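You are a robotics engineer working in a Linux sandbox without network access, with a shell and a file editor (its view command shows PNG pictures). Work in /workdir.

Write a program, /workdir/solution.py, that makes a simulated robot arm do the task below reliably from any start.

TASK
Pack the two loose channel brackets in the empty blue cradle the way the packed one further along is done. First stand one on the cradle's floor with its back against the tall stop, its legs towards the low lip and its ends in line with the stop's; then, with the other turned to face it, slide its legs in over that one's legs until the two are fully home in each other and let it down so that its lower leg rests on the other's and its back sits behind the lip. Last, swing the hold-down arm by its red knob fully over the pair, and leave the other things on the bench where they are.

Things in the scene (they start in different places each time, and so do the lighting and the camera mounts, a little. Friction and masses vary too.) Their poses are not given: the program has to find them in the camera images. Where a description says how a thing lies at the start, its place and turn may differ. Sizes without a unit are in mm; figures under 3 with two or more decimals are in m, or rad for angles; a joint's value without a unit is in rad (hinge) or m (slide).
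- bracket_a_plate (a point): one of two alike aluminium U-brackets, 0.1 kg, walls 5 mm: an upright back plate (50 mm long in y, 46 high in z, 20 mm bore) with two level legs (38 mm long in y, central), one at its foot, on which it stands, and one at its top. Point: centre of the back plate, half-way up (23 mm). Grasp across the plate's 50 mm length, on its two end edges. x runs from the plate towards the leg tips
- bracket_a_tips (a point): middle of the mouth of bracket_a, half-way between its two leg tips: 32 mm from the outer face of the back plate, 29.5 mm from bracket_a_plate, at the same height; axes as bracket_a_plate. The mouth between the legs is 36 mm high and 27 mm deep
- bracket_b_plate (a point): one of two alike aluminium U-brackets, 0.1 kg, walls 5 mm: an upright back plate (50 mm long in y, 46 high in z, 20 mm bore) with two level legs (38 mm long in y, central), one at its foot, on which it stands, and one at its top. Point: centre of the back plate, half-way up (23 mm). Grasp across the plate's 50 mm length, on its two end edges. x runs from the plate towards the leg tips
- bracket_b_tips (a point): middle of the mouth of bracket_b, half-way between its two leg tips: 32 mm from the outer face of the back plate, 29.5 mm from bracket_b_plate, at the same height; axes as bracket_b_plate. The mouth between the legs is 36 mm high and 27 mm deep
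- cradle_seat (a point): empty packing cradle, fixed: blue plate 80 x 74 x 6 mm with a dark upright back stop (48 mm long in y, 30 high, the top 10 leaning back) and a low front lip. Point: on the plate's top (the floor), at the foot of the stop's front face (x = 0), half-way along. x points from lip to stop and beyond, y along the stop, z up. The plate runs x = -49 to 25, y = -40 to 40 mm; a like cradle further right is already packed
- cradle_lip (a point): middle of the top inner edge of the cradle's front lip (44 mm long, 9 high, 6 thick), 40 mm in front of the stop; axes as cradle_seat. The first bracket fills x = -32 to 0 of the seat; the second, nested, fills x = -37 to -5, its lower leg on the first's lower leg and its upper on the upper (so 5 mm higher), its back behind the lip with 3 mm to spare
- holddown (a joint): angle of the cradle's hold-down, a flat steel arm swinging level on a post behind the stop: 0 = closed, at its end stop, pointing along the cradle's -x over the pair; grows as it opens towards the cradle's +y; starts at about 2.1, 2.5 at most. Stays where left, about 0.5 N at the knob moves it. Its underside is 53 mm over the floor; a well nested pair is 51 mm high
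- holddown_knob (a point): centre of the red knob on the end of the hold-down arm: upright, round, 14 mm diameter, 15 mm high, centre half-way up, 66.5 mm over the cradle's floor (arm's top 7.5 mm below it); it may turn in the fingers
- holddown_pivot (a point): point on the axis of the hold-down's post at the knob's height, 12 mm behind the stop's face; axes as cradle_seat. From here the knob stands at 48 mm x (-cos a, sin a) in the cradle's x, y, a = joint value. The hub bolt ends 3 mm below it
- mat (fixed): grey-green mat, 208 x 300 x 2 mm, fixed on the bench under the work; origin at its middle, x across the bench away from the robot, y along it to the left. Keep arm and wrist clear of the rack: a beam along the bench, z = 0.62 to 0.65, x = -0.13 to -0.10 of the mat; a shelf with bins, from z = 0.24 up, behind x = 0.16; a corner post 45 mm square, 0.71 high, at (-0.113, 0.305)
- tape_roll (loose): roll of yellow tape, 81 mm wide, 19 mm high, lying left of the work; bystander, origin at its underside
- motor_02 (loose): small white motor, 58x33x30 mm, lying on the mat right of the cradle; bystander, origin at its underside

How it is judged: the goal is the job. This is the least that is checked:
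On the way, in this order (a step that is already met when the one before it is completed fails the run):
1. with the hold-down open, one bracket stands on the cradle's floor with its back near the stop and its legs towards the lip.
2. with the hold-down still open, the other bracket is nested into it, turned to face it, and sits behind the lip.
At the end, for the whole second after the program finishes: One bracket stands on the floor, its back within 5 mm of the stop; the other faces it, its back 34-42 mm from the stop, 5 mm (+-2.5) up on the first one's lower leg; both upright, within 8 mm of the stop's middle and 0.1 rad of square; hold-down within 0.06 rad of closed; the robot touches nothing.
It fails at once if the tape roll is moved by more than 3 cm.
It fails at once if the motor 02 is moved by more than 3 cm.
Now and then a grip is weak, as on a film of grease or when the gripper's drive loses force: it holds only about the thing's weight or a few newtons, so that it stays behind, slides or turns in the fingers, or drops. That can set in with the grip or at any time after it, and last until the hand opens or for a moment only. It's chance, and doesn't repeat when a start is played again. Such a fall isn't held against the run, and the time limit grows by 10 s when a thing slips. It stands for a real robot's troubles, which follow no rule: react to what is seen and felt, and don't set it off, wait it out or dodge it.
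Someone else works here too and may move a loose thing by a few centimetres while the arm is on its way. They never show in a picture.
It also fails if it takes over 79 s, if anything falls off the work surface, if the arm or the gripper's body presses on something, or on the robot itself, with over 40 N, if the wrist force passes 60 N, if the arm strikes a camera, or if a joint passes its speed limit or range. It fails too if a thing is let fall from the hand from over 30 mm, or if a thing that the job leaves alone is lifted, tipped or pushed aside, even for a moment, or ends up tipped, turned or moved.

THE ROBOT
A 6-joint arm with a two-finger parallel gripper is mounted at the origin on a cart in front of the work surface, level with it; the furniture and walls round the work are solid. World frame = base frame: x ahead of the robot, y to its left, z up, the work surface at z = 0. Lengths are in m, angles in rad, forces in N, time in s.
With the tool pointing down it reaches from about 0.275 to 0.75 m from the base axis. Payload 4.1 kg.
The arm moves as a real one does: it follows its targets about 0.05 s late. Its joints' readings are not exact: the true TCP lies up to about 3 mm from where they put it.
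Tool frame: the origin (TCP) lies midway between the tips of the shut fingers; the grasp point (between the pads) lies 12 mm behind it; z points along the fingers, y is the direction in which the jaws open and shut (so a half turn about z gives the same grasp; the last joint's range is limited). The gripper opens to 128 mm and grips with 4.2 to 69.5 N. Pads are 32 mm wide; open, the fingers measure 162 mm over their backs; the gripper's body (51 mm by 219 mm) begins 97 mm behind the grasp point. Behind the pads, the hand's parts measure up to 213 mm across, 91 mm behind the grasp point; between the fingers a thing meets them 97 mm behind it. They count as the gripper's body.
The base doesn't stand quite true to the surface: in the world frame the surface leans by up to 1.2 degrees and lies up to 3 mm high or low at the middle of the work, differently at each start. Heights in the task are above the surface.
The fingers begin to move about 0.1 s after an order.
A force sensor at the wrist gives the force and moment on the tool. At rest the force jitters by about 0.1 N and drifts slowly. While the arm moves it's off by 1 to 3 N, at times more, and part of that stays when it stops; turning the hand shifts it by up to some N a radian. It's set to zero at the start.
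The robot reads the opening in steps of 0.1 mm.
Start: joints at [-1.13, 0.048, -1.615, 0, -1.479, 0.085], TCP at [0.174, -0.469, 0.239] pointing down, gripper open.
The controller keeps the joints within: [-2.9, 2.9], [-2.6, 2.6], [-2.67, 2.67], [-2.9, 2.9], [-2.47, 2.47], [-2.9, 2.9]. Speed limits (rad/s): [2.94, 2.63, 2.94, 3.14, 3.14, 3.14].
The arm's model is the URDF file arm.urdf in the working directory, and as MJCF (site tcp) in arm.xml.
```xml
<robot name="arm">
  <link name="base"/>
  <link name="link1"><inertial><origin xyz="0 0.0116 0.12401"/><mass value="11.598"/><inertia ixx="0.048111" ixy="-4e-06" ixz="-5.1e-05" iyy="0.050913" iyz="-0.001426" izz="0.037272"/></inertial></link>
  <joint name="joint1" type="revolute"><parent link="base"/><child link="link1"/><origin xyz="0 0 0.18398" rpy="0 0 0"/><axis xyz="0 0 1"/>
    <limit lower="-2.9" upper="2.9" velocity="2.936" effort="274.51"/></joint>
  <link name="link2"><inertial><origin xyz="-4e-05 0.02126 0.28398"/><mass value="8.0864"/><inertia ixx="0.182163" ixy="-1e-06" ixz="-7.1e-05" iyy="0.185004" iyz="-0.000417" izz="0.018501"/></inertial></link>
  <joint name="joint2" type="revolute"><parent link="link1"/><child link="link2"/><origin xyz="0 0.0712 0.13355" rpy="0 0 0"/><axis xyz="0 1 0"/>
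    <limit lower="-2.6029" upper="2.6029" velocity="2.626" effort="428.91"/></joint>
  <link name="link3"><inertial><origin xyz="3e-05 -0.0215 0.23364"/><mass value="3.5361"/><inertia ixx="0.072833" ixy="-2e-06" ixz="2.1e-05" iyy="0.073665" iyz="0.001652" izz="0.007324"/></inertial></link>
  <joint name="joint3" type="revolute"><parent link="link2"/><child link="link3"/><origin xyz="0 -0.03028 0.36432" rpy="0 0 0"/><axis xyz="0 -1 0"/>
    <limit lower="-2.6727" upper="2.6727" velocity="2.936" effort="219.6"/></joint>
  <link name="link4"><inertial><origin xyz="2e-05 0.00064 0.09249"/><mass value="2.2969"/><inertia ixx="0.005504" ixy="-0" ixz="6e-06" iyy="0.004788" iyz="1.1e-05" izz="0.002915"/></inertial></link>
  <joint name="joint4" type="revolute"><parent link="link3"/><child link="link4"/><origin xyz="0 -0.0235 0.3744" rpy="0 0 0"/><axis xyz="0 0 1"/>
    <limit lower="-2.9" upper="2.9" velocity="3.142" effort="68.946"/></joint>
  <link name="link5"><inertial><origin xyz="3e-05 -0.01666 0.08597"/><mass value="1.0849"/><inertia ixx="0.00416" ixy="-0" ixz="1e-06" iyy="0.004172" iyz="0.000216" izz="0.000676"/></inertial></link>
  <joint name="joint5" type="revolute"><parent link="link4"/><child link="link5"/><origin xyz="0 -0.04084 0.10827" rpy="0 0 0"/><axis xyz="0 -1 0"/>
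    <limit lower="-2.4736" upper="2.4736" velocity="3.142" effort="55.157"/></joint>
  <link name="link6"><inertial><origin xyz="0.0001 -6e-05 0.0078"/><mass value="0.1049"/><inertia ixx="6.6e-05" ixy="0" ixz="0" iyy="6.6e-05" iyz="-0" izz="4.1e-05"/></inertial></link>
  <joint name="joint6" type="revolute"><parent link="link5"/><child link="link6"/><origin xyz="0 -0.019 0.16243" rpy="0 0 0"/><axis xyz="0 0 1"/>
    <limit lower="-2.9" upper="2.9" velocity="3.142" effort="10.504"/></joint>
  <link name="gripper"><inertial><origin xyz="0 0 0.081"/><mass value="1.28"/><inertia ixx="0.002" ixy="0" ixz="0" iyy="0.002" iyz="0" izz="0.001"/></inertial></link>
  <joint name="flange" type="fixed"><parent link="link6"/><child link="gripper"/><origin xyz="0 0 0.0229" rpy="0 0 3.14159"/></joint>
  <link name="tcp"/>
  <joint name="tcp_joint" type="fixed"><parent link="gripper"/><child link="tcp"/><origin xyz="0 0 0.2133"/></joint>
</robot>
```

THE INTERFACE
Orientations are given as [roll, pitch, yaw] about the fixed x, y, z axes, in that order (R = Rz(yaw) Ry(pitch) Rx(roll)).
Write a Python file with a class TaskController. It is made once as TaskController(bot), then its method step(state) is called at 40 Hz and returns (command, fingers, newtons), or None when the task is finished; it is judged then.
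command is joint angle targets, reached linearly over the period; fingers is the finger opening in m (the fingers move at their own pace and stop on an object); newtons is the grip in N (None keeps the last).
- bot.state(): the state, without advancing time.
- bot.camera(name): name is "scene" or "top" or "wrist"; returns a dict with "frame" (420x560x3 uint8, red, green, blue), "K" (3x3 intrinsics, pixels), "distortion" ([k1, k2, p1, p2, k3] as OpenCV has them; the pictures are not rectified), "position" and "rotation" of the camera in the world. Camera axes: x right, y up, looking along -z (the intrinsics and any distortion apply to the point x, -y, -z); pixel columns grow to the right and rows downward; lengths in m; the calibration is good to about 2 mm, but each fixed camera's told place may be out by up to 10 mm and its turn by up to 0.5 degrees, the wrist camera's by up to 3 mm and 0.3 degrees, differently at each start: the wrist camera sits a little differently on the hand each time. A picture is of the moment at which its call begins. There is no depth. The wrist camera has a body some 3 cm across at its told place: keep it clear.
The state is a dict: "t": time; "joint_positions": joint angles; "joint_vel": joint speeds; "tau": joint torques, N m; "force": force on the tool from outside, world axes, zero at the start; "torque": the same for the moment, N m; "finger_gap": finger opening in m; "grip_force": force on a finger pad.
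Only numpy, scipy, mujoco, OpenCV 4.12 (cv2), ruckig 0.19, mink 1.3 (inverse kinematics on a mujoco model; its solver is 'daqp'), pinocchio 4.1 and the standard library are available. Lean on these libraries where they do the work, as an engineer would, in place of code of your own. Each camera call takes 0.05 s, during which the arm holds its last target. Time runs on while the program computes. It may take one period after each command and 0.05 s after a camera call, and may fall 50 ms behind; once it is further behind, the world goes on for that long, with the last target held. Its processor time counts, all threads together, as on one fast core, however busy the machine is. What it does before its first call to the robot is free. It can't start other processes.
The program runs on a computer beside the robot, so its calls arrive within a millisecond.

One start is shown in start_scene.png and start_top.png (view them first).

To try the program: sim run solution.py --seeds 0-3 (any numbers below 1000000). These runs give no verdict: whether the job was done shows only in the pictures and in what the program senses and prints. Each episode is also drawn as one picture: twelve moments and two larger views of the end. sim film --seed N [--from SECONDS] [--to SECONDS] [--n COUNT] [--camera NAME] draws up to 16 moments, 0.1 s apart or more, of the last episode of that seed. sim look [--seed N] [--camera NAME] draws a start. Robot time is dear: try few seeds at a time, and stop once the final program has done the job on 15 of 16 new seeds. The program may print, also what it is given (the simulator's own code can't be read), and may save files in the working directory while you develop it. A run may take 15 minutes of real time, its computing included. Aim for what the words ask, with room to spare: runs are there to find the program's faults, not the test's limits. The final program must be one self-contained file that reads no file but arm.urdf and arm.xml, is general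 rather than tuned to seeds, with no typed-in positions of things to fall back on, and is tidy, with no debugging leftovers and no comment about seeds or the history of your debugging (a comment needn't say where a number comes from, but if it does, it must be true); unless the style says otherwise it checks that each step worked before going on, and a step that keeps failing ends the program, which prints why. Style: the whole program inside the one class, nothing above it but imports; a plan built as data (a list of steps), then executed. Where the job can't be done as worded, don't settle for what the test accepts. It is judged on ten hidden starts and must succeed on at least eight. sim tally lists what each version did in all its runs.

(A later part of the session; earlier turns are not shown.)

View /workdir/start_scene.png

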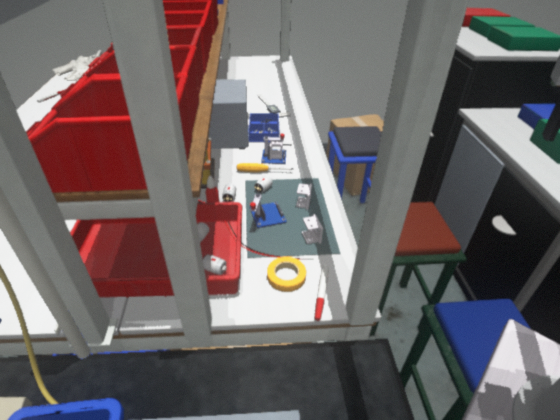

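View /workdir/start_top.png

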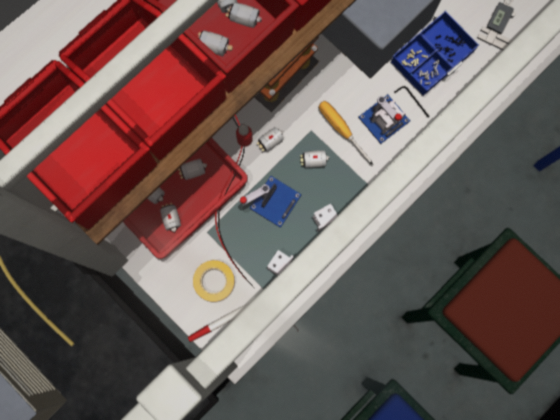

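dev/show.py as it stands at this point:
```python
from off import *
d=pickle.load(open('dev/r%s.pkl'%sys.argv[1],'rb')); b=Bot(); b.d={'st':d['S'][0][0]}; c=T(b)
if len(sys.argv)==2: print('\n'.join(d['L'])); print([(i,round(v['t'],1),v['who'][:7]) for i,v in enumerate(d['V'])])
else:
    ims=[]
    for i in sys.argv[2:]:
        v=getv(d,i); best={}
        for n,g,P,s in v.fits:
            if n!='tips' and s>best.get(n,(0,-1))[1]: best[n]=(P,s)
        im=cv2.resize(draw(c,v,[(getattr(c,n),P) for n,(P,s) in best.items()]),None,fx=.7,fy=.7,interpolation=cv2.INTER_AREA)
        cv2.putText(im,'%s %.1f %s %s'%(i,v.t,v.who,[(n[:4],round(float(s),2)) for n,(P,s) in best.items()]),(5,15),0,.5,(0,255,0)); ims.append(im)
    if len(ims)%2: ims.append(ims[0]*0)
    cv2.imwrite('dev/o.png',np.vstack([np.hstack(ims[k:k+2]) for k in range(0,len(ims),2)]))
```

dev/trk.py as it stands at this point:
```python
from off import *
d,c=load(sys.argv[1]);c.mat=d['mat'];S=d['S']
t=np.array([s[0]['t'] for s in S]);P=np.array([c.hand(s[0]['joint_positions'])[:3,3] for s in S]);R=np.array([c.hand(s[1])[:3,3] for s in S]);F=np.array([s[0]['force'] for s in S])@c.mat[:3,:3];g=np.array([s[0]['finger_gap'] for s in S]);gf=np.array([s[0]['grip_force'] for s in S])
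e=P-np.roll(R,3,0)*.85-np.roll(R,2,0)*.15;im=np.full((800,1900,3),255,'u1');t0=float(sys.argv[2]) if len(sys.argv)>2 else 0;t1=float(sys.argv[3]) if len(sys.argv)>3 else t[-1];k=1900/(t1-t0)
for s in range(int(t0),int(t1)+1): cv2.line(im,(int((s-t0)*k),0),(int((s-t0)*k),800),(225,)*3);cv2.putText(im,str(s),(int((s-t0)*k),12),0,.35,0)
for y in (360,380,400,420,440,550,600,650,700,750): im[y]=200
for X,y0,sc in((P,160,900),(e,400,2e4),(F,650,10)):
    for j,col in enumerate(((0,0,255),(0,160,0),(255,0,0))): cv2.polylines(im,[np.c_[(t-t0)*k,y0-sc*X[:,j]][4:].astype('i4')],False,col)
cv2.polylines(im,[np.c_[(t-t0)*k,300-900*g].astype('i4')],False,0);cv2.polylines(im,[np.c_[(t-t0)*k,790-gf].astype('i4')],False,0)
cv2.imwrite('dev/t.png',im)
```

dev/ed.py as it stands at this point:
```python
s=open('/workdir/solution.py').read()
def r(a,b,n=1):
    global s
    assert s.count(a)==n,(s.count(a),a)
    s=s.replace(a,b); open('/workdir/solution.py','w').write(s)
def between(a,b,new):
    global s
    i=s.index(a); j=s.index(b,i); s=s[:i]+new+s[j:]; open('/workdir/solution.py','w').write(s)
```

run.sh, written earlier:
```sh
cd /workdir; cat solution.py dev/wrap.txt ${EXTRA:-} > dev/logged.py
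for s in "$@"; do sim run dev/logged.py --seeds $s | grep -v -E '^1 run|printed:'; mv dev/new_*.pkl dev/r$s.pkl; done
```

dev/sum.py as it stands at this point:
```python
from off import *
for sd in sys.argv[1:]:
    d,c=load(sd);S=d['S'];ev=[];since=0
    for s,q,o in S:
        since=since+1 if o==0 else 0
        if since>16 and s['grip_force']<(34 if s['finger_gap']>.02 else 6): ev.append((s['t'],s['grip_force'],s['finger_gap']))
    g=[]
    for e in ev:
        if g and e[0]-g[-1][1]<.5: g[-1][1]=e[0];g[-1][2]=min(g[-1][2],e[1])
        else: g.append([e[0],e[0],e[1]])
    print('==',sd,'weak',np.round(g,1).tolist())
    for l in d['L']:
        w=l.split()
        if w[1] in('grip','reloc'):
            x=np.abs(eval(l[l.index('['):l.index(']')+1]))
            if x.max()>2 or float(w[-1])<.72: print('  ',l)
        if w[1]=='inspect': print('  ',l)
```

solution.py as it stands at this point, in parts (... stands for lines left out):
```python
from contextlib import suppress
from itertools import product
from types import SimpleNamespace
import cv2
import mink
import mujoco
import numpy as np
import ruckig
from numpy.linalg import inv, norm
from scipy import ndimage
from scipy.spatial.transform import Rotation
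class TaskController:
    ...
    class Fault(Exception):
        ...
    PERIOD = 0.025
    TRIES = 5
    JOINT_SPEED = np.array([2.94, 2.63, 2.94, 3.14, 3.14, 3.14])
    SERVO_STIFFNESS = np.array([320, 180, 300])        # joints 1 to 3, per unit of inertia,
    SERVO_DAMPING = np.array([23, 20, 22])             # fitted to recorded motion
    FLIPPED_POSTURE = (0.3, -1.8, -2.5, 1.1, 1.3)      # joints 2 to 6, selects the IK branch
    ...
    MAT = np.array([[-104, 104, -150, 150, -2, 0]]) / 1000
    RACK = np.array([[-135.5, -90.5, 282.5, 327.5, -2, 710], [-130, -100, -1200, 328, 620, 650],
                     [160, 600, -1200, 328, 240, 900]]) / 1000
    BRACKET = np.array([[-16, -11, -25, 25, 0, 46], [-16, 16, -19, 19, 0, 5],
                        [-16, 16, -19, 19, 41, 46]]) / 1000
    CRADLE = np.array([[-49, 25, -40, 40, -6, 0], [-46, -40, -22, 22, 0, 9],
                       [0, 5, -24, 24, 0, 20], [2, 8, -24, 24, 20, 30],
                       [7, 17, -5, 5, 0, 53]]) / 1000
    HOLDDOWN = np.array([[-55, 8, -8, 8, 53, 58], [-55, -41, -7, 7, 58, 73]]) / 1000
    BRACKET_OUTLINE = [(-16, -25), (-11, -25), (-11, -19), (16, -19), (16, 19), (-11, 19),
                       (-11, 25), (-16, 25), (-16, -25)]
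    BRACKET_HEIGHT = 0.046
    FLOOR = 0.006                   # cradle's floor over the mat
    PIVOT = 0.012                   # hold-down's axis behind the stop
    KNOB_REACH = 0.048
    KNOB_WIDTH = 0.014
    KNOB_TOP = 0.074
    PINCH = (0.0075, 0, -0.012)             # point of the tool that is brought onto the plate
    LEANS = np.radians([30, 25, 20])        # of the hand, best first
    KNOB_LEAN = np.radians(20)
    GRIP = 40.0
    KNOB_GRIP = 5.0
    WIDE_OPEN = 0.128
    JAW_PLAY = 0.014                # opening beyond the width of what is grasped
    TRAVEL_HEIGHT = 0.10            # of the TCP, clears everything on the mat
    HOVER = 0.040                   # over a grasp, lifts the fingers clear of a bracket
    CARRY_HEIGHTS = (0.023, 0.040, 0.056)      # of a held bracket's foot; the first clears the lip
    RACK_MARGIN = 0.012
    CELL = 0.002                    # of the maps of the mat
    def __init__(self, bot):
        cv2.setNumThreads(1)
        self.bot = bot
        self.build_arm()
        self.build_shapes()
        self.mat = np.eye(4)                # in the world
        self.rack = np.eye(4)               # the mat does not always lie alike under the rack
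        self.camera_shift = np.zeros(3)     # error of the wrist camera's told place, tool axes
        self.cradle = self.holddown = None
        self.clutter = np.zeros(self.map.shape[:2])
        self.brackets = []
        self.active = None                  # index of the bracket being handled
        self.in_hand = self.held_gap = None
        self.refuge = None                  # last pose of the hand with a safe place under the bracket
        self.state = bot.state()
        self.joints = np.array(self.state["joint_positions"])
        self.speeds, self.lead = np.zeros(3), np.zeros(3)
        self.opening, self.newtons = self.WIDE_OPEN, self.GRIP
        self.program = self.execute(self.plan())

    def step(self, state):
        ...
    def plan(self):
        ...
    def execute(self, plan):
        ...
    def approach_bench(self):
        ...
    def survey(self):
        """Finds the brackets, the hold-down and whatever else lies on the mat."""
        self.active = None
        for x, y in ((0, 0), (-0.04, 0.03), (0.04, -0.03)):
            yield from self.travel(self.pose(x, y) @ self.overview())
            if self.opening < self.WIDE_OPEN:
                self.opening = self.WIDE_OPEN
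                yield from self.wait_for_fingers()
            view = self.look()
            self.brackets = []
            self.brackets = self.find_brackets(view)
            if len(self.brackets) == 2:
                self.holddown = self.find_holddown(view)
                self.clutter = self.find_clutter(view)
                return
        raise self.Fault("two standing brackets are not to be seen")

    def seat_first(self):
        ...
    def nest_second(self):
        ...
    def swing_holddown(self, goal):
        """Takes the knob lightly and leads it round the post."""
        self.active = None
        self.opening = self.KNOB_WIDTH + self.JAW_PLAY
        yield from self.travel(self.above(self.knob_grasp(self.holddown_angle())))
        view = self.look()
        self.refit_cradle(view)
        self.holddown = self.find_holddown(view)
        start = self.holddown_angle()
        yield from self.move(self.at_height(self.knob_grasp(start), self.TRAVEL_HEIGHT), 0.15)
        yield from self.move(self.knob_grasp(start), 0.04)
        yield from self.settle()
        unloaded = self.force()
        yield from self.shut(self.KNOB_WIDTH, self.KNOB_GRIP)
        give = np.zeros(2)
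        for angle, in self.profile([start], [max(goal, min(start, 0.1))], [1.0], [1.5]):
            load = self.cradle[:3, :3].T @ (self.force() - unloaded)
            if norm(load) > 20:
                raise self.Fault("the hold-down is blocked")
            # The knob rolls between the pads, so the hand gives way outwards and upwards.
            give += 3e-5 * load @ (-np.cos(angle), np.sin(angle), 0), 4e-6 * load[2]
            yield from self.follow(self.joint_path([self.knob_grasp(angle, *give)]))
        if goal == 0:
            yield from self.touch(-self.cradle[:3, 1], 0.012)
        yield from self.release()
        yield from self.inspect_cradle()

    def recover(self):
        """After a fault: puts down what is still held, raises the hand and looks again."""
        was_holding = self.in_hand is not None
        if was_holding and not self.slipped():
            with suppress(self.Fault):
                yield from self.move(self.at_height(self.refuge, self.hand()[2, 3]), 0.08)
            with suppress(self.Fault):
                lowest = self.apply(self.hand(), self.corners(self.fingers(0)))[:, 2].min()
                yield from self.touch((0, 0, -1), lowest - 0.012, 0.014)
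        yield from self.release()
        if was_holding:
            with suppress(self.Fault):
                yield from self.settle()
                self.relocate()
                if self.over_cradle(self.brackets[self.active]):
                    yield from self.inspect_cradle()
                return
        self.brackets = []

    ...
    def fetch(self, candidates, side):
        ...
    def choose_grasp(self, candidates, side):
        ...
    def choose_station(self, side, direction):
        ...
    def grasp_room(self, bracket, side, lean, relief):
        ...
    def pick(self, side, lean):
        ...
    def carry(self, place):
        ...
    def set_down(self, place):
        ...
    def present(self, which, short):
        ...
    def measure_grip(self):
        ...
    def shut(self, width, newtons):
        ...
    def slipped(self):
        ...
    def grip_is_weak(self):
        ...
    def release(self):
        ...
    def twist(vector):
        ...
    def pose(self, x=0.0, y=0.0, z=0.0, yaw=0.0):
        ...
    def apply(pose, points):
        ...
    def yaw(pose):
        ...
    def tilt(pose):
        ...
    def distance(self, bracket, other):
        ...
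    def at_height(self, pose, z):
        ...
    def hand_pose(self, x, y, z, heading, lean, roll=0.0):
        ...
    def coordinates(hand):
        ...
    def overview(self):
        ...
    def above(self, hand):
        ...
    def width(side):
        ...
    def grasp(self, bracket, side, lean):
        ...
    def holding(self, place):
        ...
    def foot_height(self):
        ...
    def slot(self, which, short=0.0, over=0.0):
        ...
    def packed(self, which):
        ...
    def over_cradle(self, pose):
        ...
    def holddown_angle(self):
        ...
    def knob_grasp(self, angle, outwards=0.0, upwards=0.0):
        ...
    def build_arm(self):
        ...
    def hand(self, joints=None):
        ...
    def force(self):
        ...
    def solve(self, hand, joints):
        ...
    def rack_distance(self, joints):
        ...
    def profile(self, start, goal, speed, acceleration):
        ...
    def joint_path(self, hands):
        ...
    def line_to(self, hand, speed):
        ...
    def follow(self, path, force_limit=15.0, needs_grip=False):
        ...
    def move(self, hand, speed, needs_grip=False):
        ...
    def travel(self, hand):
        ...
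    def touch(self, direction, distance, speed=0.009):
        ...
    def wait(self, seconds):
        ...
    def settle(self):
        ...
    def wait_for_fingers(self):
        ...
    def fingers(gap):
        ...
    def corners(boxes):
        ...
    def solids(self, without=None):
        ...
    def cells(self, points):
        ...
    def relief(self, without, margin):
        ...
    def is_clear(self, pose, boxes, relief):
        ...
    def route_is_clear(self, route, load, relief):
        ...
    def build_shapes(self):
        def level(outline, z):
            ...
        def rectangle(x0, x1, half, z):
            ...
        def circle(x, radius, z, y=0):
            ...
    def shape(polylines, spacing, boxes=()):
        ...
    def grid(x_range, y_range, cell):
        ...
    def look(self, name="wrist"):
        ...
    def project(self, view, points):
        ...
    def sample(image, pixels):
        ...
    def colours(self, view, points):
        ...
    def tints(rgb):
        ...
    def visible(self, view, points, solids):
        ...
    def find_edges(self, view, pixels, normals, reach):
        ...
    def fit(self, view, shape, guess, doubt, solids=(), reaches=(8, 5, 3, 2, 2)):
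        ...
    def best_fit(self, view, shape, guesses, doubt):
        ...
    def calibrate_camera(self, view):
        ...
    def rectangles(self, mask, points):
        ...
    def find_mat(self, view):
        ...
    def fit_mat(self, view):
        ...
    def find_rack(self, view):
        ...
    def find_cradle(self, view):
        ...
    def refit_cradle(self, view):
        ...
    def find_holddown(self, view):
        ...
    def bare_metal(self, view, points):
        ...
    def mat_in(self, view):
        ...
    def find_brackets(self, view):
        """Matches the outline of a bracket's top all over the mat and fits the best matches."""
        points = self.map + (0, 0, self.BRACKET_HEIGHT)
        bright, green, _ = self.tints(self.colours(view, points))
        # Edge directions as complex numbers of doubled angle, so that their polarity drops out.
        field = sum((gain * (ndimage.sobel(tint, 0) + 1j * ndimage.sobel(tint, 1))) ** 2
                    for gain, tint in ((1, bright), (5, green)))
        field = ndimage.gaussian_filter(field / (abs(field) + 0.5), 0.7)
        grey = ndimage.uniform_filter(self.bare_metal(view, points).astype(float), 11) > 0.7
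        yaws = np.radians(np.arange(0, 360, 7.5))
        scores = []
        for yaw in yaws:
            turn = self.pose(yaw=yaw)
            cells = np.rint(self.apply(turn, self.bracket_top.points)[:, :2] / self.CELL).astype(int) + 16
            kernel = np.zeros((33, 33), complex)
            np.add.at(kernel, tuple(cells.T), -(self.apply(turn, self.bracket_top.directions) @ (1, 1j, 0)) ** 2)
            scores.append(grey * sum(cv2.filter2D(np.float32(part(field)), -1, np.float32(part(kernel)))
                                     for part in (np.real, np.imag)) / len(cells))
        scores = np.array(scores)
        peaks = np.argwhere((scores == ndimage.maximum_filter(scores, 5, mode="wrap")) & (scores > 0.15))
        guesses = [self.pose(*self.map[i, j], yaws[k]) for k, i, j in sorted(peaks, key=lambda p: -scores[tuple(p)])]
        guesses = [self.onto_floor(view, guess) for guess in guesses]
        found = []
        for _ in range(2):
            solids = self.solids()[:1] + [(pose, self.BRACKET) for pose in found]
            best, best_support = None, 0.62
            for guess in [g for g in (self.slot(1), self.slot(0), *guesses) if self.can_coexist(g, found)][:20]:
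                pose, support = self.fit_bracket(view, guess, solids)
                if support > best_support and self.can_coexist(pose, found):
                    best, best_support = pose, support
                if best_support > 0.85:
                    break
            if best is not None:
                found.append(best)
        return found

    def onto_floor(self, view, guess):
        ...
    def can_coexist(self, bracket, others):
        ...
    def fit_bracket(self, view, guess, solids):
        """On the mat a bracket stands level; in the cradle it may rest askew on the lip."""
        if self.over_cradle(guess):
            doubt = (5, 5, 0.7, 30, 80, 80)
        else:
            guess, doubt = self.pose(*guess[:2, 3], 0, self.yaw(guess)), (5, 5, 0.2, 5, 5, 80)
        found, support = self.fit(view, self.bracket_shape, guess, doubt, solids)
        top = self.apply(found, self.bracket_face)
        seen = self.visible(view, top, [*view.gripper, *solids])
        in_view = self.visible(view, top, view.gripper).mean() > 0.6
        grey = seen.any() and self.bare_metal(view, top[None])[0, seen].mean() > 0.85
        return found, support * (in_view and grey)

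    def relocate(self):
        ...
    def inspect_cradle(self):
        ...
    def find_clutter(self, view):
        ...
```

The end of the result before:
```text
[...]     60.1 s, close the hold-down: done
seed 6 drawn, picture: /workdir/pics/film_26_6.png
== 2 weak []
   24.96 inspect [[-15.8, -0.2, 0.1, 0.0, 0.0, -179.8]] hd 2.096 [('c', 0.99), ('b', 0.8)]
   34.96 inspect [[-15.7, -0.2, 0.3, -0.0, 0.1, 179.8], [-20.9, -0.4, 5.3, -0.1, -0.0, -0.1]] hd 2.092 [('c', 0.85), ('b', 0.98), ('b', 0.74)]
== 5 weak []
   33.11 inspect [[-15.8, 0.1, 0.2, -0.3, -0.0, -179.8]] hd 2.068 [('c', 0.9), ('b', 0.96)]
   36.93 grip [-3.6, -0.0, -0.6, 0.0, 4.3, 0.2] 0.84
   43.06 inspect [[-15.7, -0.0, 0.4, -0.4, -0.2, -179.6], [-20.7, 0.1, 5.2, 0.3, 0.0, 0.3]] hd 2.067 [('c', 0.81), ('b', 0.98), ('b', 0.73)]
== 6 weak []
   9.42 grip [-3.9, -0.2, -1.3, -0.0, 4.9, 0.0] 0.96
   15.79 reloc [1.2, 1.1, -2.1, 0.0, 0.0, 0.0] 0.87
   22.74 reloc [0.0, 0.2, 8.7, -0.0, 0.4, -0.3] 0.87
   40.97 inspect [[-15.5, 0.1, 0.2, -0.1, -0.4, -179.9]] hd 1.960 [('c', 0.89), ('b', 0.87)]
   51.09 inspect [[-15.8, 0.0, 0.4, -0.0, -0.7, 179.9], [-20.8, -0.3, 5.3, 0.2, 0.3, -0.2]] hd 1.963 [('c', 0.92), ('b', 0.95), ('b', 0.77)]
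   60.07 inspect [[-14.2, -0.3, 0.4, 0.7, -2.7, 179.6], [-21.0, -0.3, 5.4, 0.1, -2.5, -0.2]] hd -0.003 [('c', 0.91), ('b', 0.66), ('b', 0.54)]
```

```bash
cd /workdir; python dev/show.py 6 | sed -n '1,14p;$p'; python dev/trk.py 6; python dev/show.py 6 7 8 -2 -1
```

View /workdir/dev/o.png

View /workdir/dev/t.png

```text
4.96 survey [[-33.9, 87.2, 0.0, 0.0, 0.0, 19.8], [-46.5, -18.5, 0.0, -0.0, 0.0, 23.9]] 1.96 post [0.377 0.032 0.   ] [16.1, 5.7, -5.0, -0.6, -0.1, 0.2]
6.84 reloc [-0.1, 0.0, 0.0, 0.0, -0.0, -0.3] 0.8
8.04 reloc [0.0, 0.1, 0.0, 0.0, 0.0, 0.1] 0.81
8.49 shut 0.049468 40.0 [-2.3  0.2  5.9]
9.42 grip [-3.9, -0.2, -1.3, -0.0, 4.9, 0.0] 0.96
11.19 grip [-0.0, 0.0, -0.6, -0.0, 0.3, -0.1] 0.96
12.72 touch [ 0  0 -1] went 1.9 peak 15.9 [0.1 0.4 1.4]
15.79 reloc [1.2, 1.1, -2.1, 0.0, 0.0, 0.0] 0.87
17.02 reloc [-0.1, 0.1, 0.0, 0.0, -0.0, -0.1] 0.88
17.47 shut 0.031736999999999994 40.0 [-2.4 -0.4  5.1]
18.39 grip [0.6, 0.0, 0.0, 0.0, -0.4, 0.7] 0.84
21.32 touch [ 0  0 -1] went 31.8 peak 2.3 [-0.2 -0.3  1. ]
22.74 reloc [0.0, 0.2, 8.7, -0.0, 0.4, -0.3] 0.87
23.37 reloc [0.0, -0.0, 0.0, 0.0, -0.0, -0.1] 0.86
[(0, 0.0, 'approac'), (1, 2.7, 'approac'), (2, 4.2, 'approac'), (3, 4.2, 'approac'), (4, 4.2, 'approac'), (5, 5.0, 'survey'), (6, 6.8, 'relocat'), (7, 8.0, 'relocat'), (8, 9.4, 'measure'), (9, 11.2, 'measure'), (10, 15.8, 'relocat'), (11, 17.0, 'relocat'), (12, 18.4, 'measure'), (13, 22.7, 'relocat'), (14, 23.4, 'relocat'), (15, 24.6, 'relocat'), (16, 25.9, 'measure'), (17, 28.1, 'measure'), (18, 32.8, 'relocat'), (19, 34.0, 'relocat'), (20, 35.4, 'measure'), (21, 36.9, 'measure'), (22, 41.0, 'inspect'), (23, 42.3, 'relocat'), (24, 43.5, 'relocat'), (25, 44.8, 'measure'), (26, 46.1, 'measure'), (27, 51.1, 'inspect'), (28, 52.2, 'swing_h'), (29, 60.1, 'inspect')]
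```

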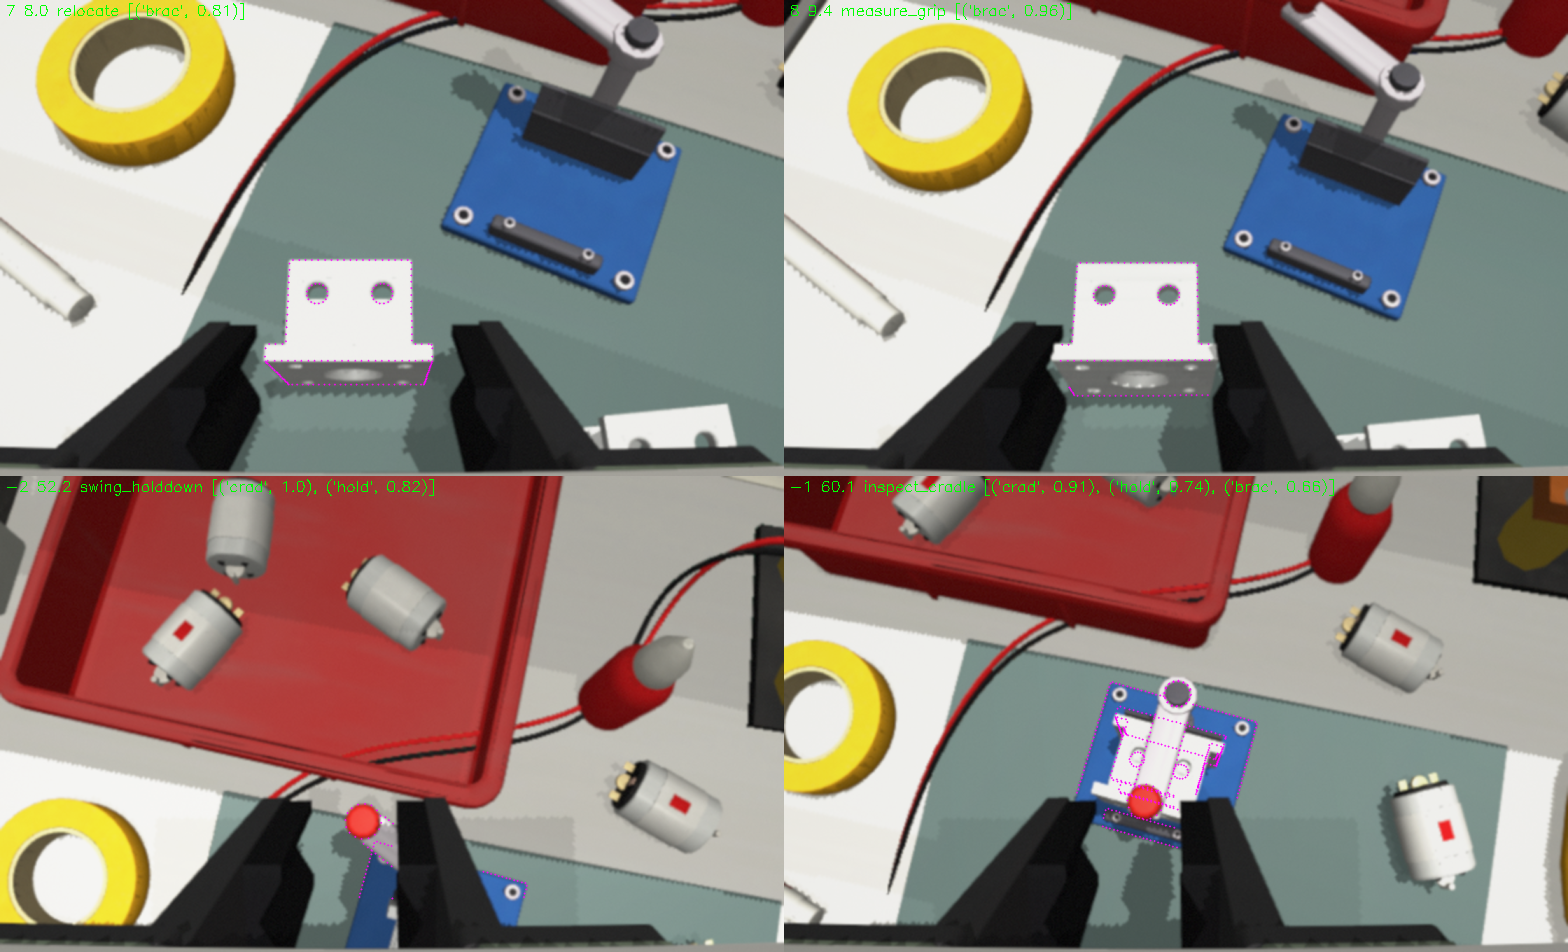

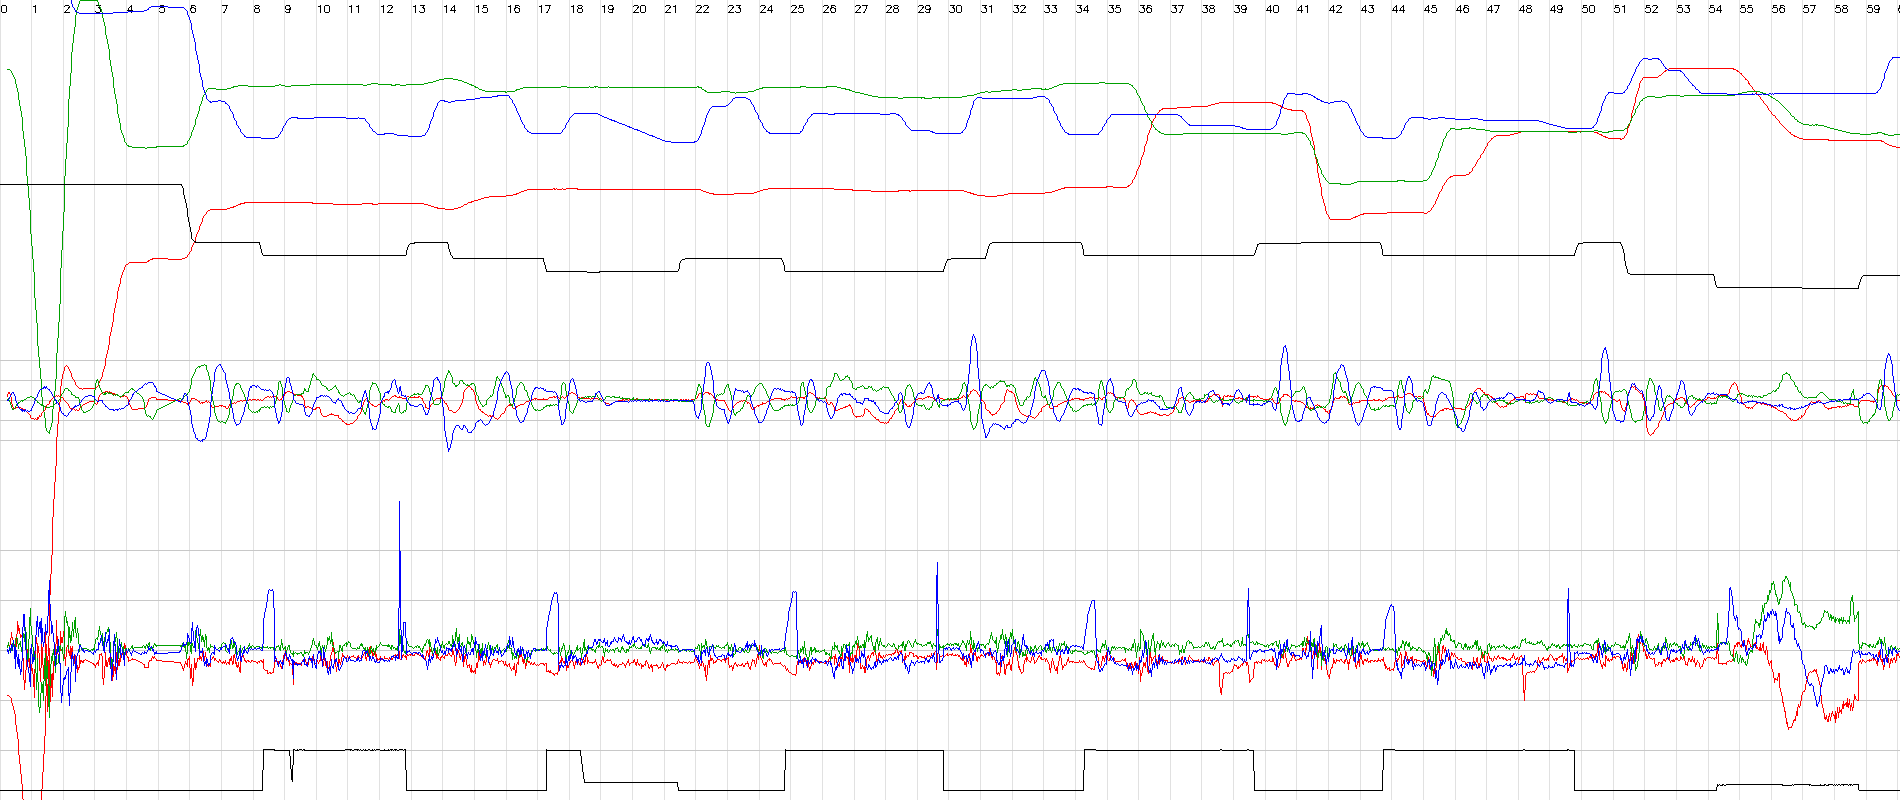

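```bash
cd /workdir/dev; python - <<'E'
from ed import *
r('''self.travel(self.above(self.knob_grasp(self.holddown_angle())))
        view = self.look()
        self.refit_cradle(view)
        self.holddown = self.find_holddown(view)
''','''self.travel(self.above(self.knob_grasp(min(self.holddown_angle(), 1.0))))
        self.holddown = self.find_holddown(self.look())
''')
r('''                lowest = self.apply(self.hand(), self.corners(self.fingers(0)))[:, 2].min()
                yield from self.touch((0, 0, -1), lowest - 0.012, 0.014)''','''                ground = self.FLOOR * self.over_cradle(self.hand() @ self.in_hand)
                yield from self.touch((0, 0, -1), max(self.foot_height() - ground, 0) + 0.001, 0.018)''')
r('''            self.brackets = []
            self.brackets = self.find_brackets(view)
            if len(self.brackets) == 2:
                self.holddown = self.find_holddown(view)
''','''            self.holddown = self.find_holddown(view)
            self.brackets = self.find_brackets(view)
            if len(self.brackets) == 2:
''')
r("self.solids()[:1] + [","self.solids()[:2] + [")
r('''        if self.over_cradle(guess):
            doubt = (5, 5, 0.7, 30, 80, 80)
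        else:
            guess, doubt = self.pose(*guess[:2, 3], 0, self.yaw(guess)), (5, 5, 0.2, 5, 5, 80)
        found, support = self.fit(view, self.bracket_shape, guess, doubt, solids)
''','''        if not self.over_cradle(guess):
            guess = self.pose(*guess[:2, 3], 0, self.yaw(guess))
        found, support = self.fit(view, self.bracket_shape, guess, (5, 5, 0.2, 5, 5, 80), solids)
        if self.over_cradle(guess):
            askew = self.fit(view, self.bracket_shape, guess, (5, 5, 1.5, 30, 120, 80), solids)
            if askew[1] > support + 0.06:
                found, support = askew
''')
E
python - <<'E'
s=open('sum.py').read().replace("since+1 if o==0 else 0","since+1 if min(abs(o-x) for x in(.044,.026,.008))<1e-6 else 0").replace("else 6)","else 4)");open('sum.py','w').write(s)
E
cat > inj.py <<'E'
import sys
print('''
    INJ=%s
    t_inj=None
    def present(s,which,short):
        k=s.INJ[which]
        if k and k[0]<0: s.t_inj=s.state['t']-k.pop(0)
        yield from super().present(which,short)
        if k and s.t_inj is None: s.t_inj=s.state['t']+k.pop(0)
    _step=step
    def step(s,st):
        r=s._step({**st})
        if r and s.t_inj and st['t']>s.t_inj:
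            if s.held_gap is None: s.t_inj=None
            else:
                if st['t']<s.t_inj+.026: print('INJECT %%.1f'%%st['t'])
                return r[0],.0501,r[2]
        return r
'''%sys.argv[1])
E
sed -i "s/st\['t'\]>88/st['t']>140/" wrap.txt; python inj.py "{0:[-0.7],1:[0.4,0.9]}" > inj.txt; cd ..; EXTRA=dev/inj.txt bash dev/run.sh 2; python dev/sum.py 2; python dev/show.py 2 | tail -1
```

```text
seed 2: ran (38.98 s, 3.92 s of it while the program computed)
  peaks (forces smoothed over 0.04 s; joint_speed as a share of its limit): {'wrist_N': 6.45, 'joint_speed': 0.6}
    4.2 s, go to the bench: done
    4.9 s, find the brackets: done
    INJECT 20.0
    INJECT 20.0
    20.9 s, seat the first bracket: the bracket is not seen in the fingers
    27.9 s, find the brackets: the hold-down is not to be seen
    30.2 s, find the brackets: the hold-down is not to be seen
    32.6 s, find the brackets: the hold-down is not to be seen
    35.0 s, find the brackets: the hold-down is not to be seen
    37.4 s, find the brackets: the hold-down is not to be seen
    giving up: could not find the brackets in 5 tries
seed 2 drawn, picture: /workdir/pics/film_27_2.png
== 2 weak [[20.1, 22.3, 0.0]]
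[(0, 0.0, 'approac'), (1, 2.7, 'approac'), (2, 4.2, 'approac'), (3, 4.2, 'approac'), (4, 4.2, 'approac'), (5, 4.9, 'survey'), (6, 6.9, 'relocat'), (7, 8.1, 'relocat'), (8, 9.5, 'measure'), (9, 11.9, 'measure'), (10, 16.7, 'relocat'), (11, 17.9, 'relocat'), (12, 19.3, 'measure'), (13, 20.9, 'measure'), (14, 23.8, 'relocat'), (15, 26.4, 'survey'), (16, 27.9, 'survey'), (17, 28.8, 'survey'), (18, 30.2, 'survey'), (19, 31.2, 'survey'), (20, 32.6, 'survey'), (21, 33.5, 'survey'), (22, 35.0, 'survey'), (23, 36.0, 'survey'), (24, 37.4, 'survey')]
```

```bash
cd /workdir; python dev/show.py 2 13 14 15 16; sim film --seed 2 --from 20 --to 23.3 --n 12 --camera wrist
```

View /workdir/dev/o.png

View /workdir/pics/part_6_2.png

```text
picture: /workdir/pics/part_6_2.png
```

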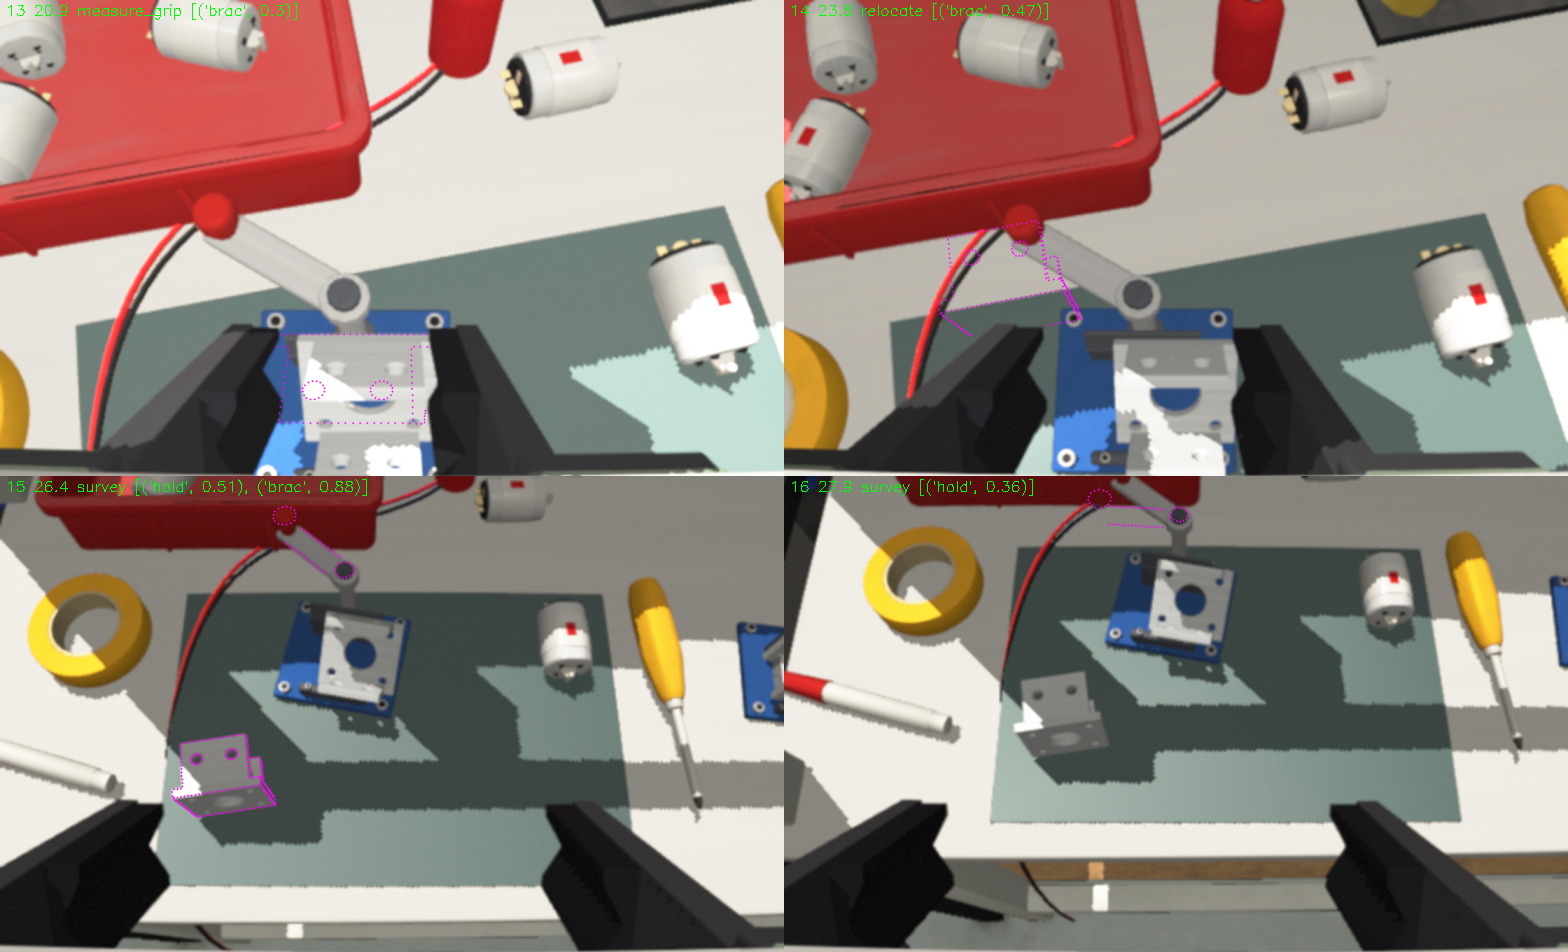

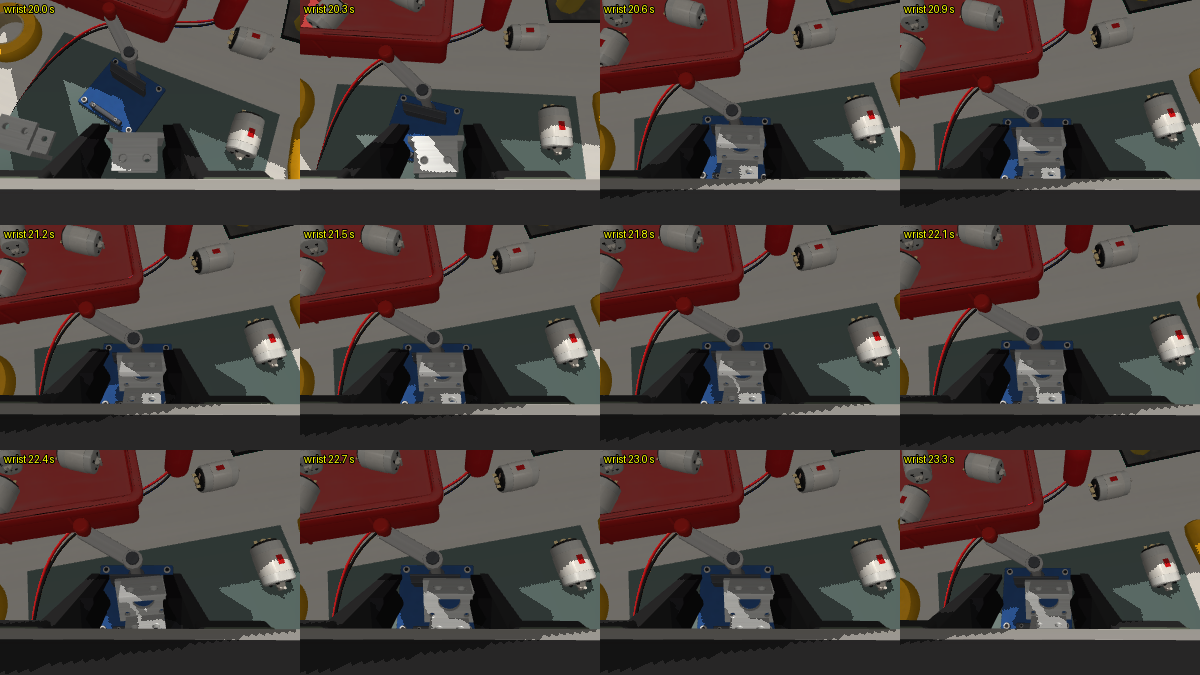

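```bash
cd /workdir/dev; python - <<'E'
from ed import *
r("((0, 0), (-0.04, 0.03), (0.04, -0.03))","((0, 0), (0.035, 0.03), (-0.015, -0.04))")
r('''            self.holddown = self.find_holddown(view)
            self.brackets = self.find_brackets(view)
            if len(self.brackets) == 2:''','''            with suppress(self.Fault):
                self.holddown = self.find_holddown(view)
            self.brackets = [] if self.holddown is None else self.find_brackets(view)
            if len(self.brackets) == 2:''')
r('"two standing brackets are not to be seen"','"the hold-down and two standing brackets are not all to be seen"')
r('''        if support < 0.4:
            raise self.Fault("the hold-down is''','''        if support < 0.45:
            raise self.Fault("the hold-down is''')
E
python inj.py "{0:[-1.2],1:[0.9,0.65]}" > inj.txt; cd ..; EXTRA=dev/inj.txt bash dev/run.sh 2; python dev/sum.py 2; python dev/show.py 2 | tail -1
```

```text
seed 2: stopped at 79.00 s: out of time (79.0 s, 8.88 s of it while the program computed)
  peaks (forces smoothed over 0.04 s; joint_speed as a share of its limit): {'wrist_N': 8.44, 'joint_speed': 0.6}
    4.2 s, go to the bench: done
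    5.0 s, find the brackets: done
    INJECT 20.6
    21.0 s, seat the first bracket: the bracket is not seen in the fingers
    32.2 s, seat the first bracket: done
    INJECT 38.1
    INJECT 38.1
    43.2 s, nest the second bracket: the camera does not show the intended outcome
    46.0 s, find the brackets: done
    INJECT 54.4
    54.7 s, nest the second bracket: the hand met something on its way
    64.4 s, find the brackets: the hold-down and two standing brackets are not all to be seen
    68.9 s, find the brackets: the hold-down and two standing brackets are not all to be seen
    73.6 s, find the brackets: the hold-down and two standing brackets are not all to be seen
    78.3 s, find the brackets: the hold-down and two standing brackets are not all to be seen
seed 2 drawn, picture: /workdir/pics/film_28_2.png
== 2 weak [[20.1, 22.3, 0.0]]
[(0, 0.0, 'approac'), (1, 2.7, 'approac'), (2, 4.2, 'approac'), (3, 4.2, 'approac'), (4, 4.2, 'approac'), (5, 4.9, 'survey'), (6, 6.9, 'relocat'), (7, 8.1, 'relocat'), (8, 9.5, 'measure'), (9, 11.9, 'measure'), (10, 16.7, 'relocat'), (11, 17.9, 'relocat'), (12, 19.3, 'measure'), (13, 20.9, 'measure'), (14, 23.8, 'relocat'), (15, 26.4, 'survey'), (16, 27.9, 'survey'), (17, 28.8, 'survey'), (18, 30.2, 'survey'), (19, 31.2, 'survey'), (20, 32.6, 'survey'), (21, 33.5, 'survey'), (22, 35.0, 'survey'), (23, 36.0, 'survey'), (24, 37.4, 'survey')]
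mv: cannot stat 'dev/new_*.pkl': No such file or directory
```

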